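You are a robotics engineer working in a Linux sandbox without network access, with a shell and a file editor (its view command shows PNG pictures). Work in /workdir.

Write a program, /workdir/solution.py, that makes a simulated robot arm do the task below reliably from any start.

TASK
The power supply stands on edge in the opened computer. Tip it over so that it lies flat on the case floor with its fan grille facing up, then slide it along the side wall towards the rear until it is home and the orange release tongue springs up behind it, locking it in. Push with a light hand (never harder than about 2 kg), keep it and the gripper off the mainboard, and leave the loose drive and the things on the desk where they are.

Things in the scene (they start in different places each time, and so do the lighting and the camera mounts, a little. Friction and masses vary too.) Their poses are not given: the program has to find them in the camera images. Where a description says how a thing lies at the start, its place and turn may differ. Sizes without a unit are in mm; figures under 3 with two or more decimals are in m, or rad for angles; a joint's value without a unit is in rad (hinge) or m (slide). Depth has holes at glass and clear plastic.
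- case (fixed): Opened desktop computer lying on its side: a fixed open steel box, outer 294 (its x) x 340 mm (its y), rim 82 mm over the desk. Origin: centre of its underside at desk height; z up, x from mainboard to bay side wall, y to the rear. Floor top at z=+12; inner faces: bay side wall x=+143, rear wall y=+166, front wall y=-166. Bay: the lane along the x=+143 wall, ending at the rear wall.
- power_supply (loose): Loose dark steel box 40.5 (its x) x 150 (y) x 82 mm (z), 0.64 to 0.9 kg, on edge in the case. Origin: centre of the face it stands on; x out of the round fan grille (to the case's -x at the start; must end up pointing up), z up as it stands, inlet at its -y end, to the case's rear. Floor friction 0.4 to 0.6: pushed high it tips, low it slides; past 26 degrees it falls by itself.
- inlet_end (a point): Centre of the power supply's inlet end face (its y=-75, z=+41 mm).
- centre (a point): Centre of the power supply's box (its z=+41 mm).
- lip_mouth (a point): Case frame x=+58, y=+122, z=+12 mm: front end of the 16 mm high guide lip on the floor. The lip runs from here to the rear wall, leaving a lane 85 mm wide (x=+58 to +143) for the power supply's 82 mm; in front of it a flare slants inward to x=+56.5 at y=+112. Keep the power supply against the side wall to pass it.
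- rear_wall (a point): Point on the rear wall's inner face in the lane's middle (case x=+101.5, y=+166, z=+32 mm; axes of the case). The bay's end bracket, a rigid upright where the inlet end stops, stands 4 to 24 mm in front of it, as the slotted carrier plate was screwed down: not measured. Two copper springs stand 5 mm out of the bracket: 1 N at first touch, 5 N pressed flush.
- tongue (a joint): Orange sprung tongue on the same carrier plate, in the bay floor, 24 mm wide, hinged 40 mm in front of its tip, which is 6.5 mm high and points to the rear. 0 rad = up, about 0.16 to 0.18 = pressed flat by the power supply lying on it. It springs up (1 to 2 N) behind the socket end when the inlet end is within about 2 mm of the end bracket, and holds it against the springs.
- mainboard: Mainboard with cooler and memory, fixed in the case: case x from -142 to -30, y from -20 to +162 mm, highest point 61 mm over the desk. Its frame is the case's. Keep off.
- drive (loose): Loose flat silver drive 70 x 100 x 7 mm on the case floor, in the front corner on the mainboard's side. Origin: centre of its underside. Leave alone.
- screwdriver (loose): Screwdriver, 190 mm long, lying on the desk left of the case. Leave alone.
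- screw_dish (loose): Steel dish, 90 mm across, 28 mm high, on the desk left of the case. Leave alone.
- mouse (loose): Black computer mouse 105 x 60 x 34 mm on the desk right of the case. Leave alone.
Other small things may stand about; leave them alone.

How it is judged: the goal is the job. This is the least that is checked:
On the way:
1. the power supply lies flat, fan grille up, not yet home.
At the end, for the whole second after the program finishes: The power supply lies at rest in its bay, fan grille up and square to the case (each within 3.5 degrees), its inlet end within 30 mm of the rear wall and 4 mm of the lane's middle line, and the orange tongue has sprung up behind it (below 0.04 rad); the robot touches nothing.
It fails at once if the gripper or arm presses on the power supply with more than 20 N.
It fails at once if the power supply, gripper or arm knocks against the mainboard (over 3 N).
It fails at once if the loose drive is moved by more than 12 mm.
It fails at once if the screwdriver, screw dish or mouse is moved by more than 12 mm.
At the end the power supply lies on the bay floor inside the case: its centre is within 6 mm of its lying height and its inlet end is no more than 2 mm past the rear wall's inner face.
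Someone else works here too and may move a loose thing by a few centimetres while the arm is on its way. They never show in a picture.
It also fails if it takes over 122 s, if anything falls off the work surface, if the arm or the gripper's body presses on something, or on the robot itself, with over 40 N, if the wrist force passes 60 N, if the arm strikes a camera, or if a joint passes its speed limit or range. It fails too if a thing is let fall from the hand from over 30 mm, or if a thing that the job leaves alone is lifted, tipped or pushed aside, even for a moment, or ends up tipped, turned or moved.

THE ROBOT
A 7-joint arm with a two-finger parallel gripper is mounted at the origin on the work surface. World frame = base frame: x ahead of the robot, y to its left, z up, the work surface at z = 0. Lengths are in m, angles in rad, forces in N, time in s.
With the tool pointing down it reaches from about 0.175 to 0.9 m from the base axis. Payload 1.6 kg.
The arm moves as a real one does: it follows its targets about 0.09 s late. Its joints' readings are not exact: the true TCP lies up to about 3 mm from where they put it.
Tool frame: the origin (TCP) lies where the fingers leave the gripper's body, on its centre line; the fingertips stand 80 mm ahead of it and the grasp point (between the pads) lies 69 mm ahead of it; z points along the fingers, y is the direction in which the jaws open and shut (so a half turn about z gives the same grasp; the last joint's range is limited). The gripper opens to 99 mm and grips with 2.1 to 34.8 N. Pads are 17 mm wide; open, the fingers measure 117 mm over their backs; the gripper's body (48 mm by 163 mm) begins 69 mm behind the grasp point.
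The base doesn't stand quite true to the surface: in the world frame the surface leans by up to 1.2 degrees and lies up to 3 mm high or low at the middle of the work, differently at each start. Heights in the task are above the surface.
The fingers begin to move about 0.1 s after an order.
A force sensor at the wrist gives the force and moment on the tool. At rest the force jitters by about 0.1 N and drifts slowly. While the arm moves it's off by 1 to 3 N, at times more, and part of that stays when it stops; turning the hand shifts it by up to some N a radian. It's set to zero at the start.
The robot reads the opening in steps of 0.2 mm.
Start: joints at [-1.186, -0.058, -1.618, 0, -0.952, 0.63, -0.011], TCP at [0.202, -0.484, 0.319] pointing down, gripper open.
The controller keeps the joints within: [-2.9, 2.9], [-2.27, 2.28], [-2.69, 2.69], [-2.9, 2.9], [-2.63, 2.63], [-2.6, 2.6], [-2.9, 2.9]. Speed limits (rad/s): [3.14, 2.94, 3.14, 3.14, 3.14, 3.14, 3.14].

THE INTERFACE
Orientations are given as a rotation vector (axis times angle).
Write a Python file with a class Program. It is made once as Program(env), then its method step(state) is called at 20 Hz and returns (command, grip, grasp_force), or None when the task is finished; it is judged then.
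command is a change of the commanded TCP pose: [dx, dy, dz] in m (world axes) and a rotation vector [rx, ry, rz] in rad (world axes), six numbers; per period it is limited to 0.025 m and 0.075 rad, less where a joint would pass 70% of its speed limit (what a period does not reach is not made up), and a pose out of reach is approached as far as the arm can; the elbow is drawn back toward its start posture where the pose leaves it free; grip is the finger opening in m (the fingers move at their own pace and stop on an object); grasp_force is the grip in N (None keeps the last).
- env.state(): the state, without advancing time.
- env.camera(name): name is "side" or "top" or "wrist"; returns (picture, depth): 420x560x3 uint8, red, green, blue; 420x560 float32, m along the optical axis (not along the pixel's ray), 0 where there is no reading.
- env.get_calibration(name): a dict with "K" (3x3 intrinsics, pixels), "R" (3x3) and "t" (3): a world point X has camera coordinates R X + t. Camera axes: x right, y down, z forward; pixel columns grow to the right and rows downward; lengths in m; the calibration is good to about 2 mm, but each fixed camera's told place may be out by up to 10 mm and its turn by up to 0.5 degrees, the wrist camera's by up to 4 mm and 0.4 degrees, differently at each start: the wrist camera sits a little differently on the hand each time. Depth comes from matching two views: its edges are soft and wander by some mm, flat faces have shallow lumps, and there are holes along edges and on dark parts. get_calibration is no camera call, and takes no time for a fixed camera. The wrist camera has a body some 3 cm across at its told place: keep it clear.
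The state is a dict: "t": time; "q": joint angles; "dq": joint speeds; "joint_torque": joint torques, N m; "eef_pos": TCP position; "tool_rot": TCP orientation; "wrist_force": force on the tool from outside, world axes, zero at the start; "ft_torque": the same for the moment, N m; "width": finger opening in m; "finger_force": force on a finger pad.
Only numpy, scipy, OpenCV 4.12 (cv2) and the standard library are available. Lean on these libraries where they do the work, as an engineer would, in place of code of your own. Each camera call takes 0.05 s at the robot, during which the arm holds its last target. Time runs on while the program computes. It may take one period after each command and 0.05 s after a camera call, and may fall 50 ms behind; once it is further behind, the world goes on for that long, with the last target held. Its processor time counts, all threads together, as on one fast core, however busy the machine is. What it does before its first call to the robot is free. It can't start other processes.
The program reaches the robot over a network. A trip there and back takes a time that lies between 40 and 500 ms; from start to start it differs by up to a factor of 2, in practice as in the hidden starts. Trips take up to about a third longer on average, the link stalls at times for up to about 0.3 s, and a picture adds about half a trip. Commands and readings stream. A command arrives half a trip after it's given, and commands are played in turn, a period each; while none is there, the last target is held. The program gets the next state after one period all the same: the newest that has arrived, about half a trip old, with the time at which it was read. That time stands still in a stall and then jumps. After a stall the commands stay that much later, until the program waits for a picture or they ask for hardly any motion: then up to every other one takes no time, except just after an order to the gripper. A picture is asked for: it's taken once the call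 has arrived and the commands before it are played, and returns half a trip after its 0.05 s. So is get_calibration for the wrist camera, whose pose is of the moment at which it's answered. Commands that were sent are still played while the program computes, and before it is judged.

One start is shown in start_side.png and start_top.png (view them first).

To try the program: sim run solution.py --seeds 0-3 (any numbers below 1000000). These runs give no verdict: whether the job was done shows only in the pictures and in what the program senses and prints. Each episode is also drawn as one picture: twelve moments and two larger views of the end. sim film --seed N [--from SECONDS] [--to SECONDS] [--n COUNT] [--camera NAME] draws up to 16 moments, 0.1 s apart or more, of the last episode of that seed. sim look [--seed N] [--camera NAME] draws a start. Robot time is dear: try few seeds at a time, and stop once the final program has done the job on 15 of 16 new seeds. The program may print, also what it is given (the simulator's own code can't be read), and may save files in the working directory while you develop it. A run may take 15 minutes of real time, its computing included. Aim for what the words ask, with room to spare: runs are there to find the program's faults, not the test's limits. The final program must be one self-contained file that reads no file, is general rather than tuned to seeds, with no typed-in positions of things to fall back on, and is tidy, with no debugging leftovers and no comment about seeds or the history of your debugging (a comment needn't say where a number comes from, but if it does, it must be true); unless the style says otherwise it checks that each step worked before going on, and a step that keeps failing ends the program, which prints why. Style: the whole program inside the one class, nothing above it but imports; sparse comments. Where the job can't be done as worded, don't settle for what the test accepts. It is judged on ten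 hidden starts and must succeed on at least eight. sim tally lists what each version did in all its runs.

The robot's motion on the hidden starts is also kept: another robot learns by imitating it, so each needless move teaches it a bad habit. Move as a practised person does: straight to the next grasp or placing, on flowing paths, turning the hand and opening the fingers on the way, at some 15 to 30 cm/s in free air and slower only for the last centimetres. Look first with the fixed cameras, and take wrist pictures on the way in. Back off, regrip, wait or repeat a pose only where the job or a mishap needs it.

View /workdir/start_side.png

View /workdir/start_top.png

```bash
cd /workdir; ls -la; sim --help; sim run --help; sim look --help; sim film --help; nproc; python3 -c "import cv2,scipy,numpy;print(cv2.__version__,scipy.__version__,numpy.__version__)"; python3 -c "import matplotlib"
```

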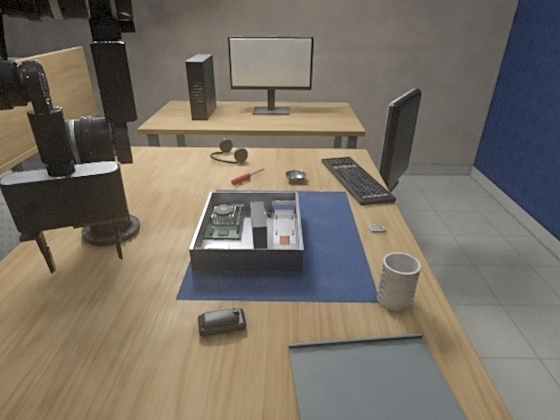

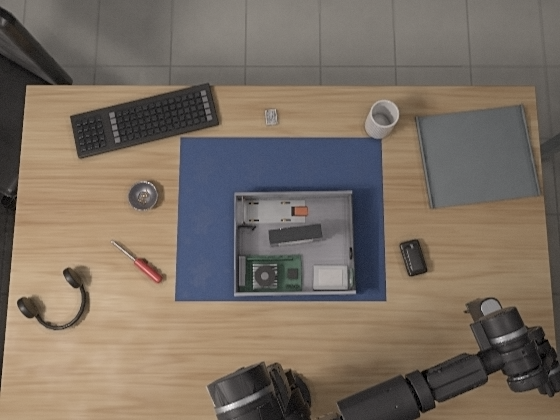

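```text
total 620
drwxr-xr-x  3 agent agent   4096 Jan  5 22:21 .
drwxr-xr-x 23 root  root    4096 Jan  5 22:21 ..
drwxr-xr-x  2 agent agent   4096 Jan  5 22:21 pics
-rw-r--r--  1 agent agent 317372 Jan  1  1970 start_side.png
-rw-r--r--  1 agent agent 301806 Jan  1  1970 start_top.png
usage: sim [-h] {run,look,film,tally} ...

positional arguments:
  {run,look,film,tally}

options:
  -h, --help            show this help message and exit
usage: sim run [-h] [--seeds SEEDS] [--film] program

positional arguments:
  program

options:
  -h, --help     show this help message and exit
  --seeds SEEDS
  --film
usage: sim look [-h] [--seed SEED] [--camera CAMERA]

options:
  -h, --help       show this help message and exit
  --seed SEED
  --camera CAMERA
usage: sim film [-h] [--seed SEED] [--from START] [--to STOP] [--n N]
                [--camera CAMERA]

options:
  -h, --help       show this help message and exit
  --seed SEED
  --from START
  --to STOP
  --n N
  --camera CAMERA
4
4.12.0 1.16.1 2.3.5
Traceback (most recent call last):
  File "<string>", line 1, in <module>
    import matplotlib
ModuleNotFoundError: No module named 'matplotlib'
```

```bash
cd /workdir; mkdir -p data; cat > cap.py <<'E'
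import numpy as np, pickle, time
class Program:
    def __init__(s, env):
        s.env=env
    def step(s, st):
        d={'st':st}
        for n in ('top','side','wrist'):
            d[n]=s.env.camera(n)+(s.env.get_calibration(n),)
            print(n, s.env.state()['t'])
        d['top2']=s.env.camera('top')
        print(st, d['top'][2], d['side'][2], d['wrist'][2])
        f='data/c_%d.pkl'%(abs(d['top'][2]['t'][0])*1e6)
        print(f)
        pickle.dump(d,open(f,'wb'))
        return None
E
sim run cap.py --seeds 0-3; ls data pics; sim look --seed 0 --camera wrist
```

```text
seed 0: ran (3.96 s)
  peaks (forces smoothed over 0.04 s; joint_speed as a share of its limit): {'wrist_N': 0.02, 'joint_speed': 0.0}
  printed:
    top 0.3833
    side 0.975
    wrist 1.8917
    {'t': 0.0, 'q': array([-1.18629938e+00, -5.75920181e-02, -1.61848679e+00,  6.48648225e-05,
           -9.51954087e-01,  6.29809696e-01, -1.12961347e-02]), 'dq': array([-0.00192496, -0.00089201, -0.00213313, -0.00047999,  0.00152618,
            0.00403974,  0.00035965]), 'joint_torque': array([-1.27412265e-01, -2.02451721e+01,  2.11306049e+01, -5.68836812e-01,
            1.53058740e+00, -2.46328563e-02,  5.20510608e-03]), 'eef_pos': array([ 0.2023104 , -0.48408816,  0.31823236]), 'tool_rot': array([-1.74086356e+00, -2.61413385e+00, -1.02760416e-03]), 'wrist_force': array([0., 0., 0.]), 'ft_torque': array([-0.00186486, -0.00120626, -0.00280505]), 'finger_force': 0.0, 'width': 0.099225} {'K': array([[553.00966049,   0.        , 284.54667893],
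           [  0.        , 553.00966049, 208.95845798],
           [  0.        ,   0.        ,   1.        ]]), 'R': array([[-0.01015595, -0.99989109, -0.01070848],
           [-0.98611195,  0.01179018, -0.16566293],
           [ 0.16577114,  0.0088773 , -0.98612429]]), 't': array([-0.00667772,  0.53613337,  1.57582107])} {'K': array([[377.2162372 ,   0.        , 279.12820852],
           [  0.        , 377.2162372 , 215.07667862],
           [  0.        ,   0.        ,   1.        ]]), 'R': array([[ 0.9999697 ,  0.00586992,  0.00511336],
           [ 0.00726121, -0.46648354, -0.88450007],
           [-0.00280664,  0.8845104 , -0.46651203]]), 't': array([-0.53239863,  0.04805464,  1.18029475])} {'K': array([[345.15542698,   0.        , 287.28217252],
           [  0.        , 345.15542698, 209.92869479],
           [  0.        ,   0.        ,   1.        ]]), 'R': array([[-9.22575418e-01, -3.85816773e-01, -1.26217082e-04],
           [-3.66545130e-01,  8.76390353e-01,  3.12385367e-01],
           [-1.20412899e-01,  2.88245324e-01, -9.49955455e-01]]), 't': array([-0.02000444,  0.45629582,  0.55877325])}
    data/c_6677.pkl
seed 1: ran (3.77 s)
  peaks (forces smoothed over 0.04 s; joint_speed as a share of its limit): {'wrist_N': 0.03, 'joint_speed': 0.0}
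  printed:
    top 0.35
    side 0.9
    wrist 1.7583
    {'t': 0.0, 'q': array([-1.18630494e+00, -5.75891013e-02, -1.61771806e+00,  5.46735771e-05,
           -9.51954952e-01,  6.29812690e-01, -1.13009159e-02]), 'dq': array([-1.73736916e-03, -7.44913712e-05,  2.14893828e-03,  1.55196589e-03,
            1.27344435e-03,  1.17021297e-03,  1.09391173e-03]), 'joint_torque': array([ 2.74461841e-01, -2.04108657e+01,  2.23780121e+01, -4.89225045e-01,
            1.51856314e+00, -1.42737002e-02,  5.10127838e-03]), 'eef_pos': array([ 0.20239671, -0.48431811,  0.31865018]), 'tool_rot': array([-1.74121046e+00, -2.61465230e+00, -3.40019426e-04]), 'wrist_force': array([0., 0., 0.]), 'ft_torque': array([ 0.00276805, -0.00633318,  0.00187374]), 'finger_force': 0.0, 'width': 0.099225} {'K': array([[553.00966049,   0.        , 284.54667893],
           [  0.        , 553.00966049, 208.95845798],
           [  0.        ,   0.        ,   1.        ]]), 'R': array([[-0.01988183, -0.99978023, -0.00664895],
           [-0.98757034,  0.02067524, -0.15581192],
           [ 0.15591515,  0.00346848, -0.98776436]]), 't': array([0.02165876, 0.52739153, 1.59953578])} {'K': array([[377.2162372 ,   0.        , 279.12820852],
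           [  0.        , 377.2162372 , 215.07667862],
           [  0.        ,   0.        ,   1.        ]]), 'R': array([[ 0.99900298, -0.01259906, -0.04282879],
           [-0.04348894, -0.49140963, -0.86984211],
           [-0.01008728,  0.87083744, -0.4914676 ]]), 't': array([-0.53055007,  0.07304905,  1.17859536])} {'K': array([[345.15542698,   0.        , 287.28217252],
           [  0.        , 345.15542698, 209.92869479],
           [  0.        ,   0.        ,   1.        ]]), 'R': array([[-9.22578431e-01, -3.85809573e-01, -1.09729113e-04],
           [-3.66628674e-01,  8.76622913e-01,  3.11633894e-01],
           [-1.20135149e-01,  2.87546939e-01, -9.50202244e-01]]), 't': array([-0.02001597,  0.45676995,  0.55894853])}
    data/c_21658.pkl
seed 2: ran (3.59 s)
  peaks (forces smoothed over 0.04 s; joint_speed as a share of its limit): {'wrist_N': 0.02, 'joint_speed': 0.0}
  printed:
    top 0.3333
    side 0.8167
    wrist 1.625
    {'t': 0.0, 'q': array([-1.18629201e+00, -5.75897463e-02, -1.61848899e+00,  6.67751030e-05,
           -9.51961022e-01,  6.29818675e-01, -1.12993935e-02]), 'dq': array([ 0.00124675,  0.00070223,  0.00212393, -0.00160351,  0.00025486,
            0.00068589,  0.00036141]), 'joint_torque': array([-2.21099876e-01, -2.02087828e+01,  2.11282171e+01, -5.86323417e-01,
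            1.53621442e+00, -2.61738549e-02, -9.41895742e-04]), 'eef_pos': array([ 0.20231273, -0.48408195,  0.31822942]), 'tool_rot': array([-1.74084091e+00, -2.61412999e+00, -1.04812257e-03]), 'wrist_force': array([0., 0., 0.]), 'ft_torque': array([ 0.00069712,  0.00363694, -0.00198082]), 'finger_force': 0.0, 'width': 0.099225} {'K': array([[553.00966049,   0.        , 284.54667893],
           [  0.        , 553.00966049, 208.95845798],
           [  0.        ,   0.        ,   1.        ]]), 'R': array([[ 0.0137489 , -0.9998904 ,  0.00549175],
           [-0.98440837, -0.01449882, -0.17529958],
           [ 0.17536   , -0.00299595, -0.98449982]]), 't': array([-0.0173444 ,  0.54153272,  1.59606944])} {'K': array([[377.2162372 ,   0.        , 279.12820852],
           [  0.        , 377.2162372 , 215.07667862],
           [  0.        ,   0.        ,   1.        ]]), 'R': array([[ 0.99982761, -0.00504238,  0.0178696 ],
           [ 0.01297794, -0.49849398, -0.86679601],
           [ 0.0132786 ,  0.8668785 , -0.49834261]]), 't': array([-0.54613773,  0.03837774,  1.17273279])} {'K': array([[345.15542698,   0.        , 287.28217252],
           [  0.        , 345.15542698, 209.92869479],
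           [  0.        ,   0.        ,   1.        ]]), 'R': array([[-9.22574689e-01, -3.85818515e-01, -1.28761858e-04],
           [-3.66546779e-01,  8.76387583e-01,  3.12391202e-01],
           [-1.20413464e-01,  2.88251413e-01, -9.49953536e-01]]), 't': array([-0.0200131 ,  0.45628471,  0.55878365])}
    data/c_17344.pkl
seed 3: ran (3.82 s)
  peaks (forces smoothed over 0.04 s; joint_speed as a share of its limit): {'wrist_N': 0.02, 'joint_speed': 0.0}
  printed:
    top 0.3917
    side 0.9167
    wrist 1.8333
    {'t': 0.0, 'q': array([-1.18629095e+00, -5.75902553e-02, -1.61848991e+00,  7.27532694e-05,
           -9.51948297e-01,  6.29806924e-01, -1.12985463e-02]), 'dq': array([ 2.50339538e-04,  1.10520381e-03, -7.92197609e-04, -1.27121689e-03,
            1.56082198e-04, -1.47372035e-03,  3.36971907e-05]), 'joint_torque': array([-3.76349298e-01, -2.06423541e+01,  2.10815588e+01, -6.37266970e-01,
            1.48528752e+00,  3.67734807e-03,  6.30840311e-03]), 'eef_pos': array([ 0.20231745, -0.48408693,  0.31823013]), 'tool_rot': array([-1.74085344e+00, -2.61414959e+00, -1.03457797e-03]), 'wrist_force': array([0., 0., 0.]), 'ft_torque': array([-0.00184226, -0.00256107, -0.00391633]), 'finger_force': 0.0, 'width': 0.099225} {'K': array([[553.00966049,   0.        , 284.54667893],
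           [  0.        , 553.00966049, 208.95845798],
           [  0.        ,   0.        ,   1.        ]]), 'R': array([[ 0.02339801, -0.99970845, -0.00596162],
           [-0.98563125, -0.02206989, -0.16746332],
           [ 0.16728293,  0.00979426, -0.98586028]]), 't': array([-0.00339598,  0.51324387,  1.59679673])} {'K': array([[377.2162372 ,   0.        , 279.12820852],
           [  0.        , 377.2162372 , 215.07667862],
           [  0.        ,   0.        ,   1.        ]]), 'R': array([[ 0.99955713, -0.00269683,  0.02963563],
           [ 0.02469294, -0.48061375, -0.87658467],
           [ 0.01660729,  0.87692825, -0.48033431]]), 't': array([-0.52282042,  0.03780054,  1.14522722])} {'K': array([[345.15542698,   0.        , 287.28217252],
           [  0.        , 345.15542698, 209.92869479],
           [  0.        ,   0.        ,   1.        ]]), 'R': array([[-9.22573477e-01, -3.85821412e-01, -1.34722079e-04],
           [-3.66553259e-01,  8.76390528e-01,  3.12375336e-01],
           [-1.20403024e-01,  2.88238583e-01, -9.49958752e-01]]), 't': array([-0.02000241,  0.45630101,  0.55877132])}
    data/c_3395.pkl
4 run
data:
c_17344.pkl
c_21658.pkl
c_3395.pkl
c_6677.pkl

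pics:
picture: /workdir/pics/look_1.png
```

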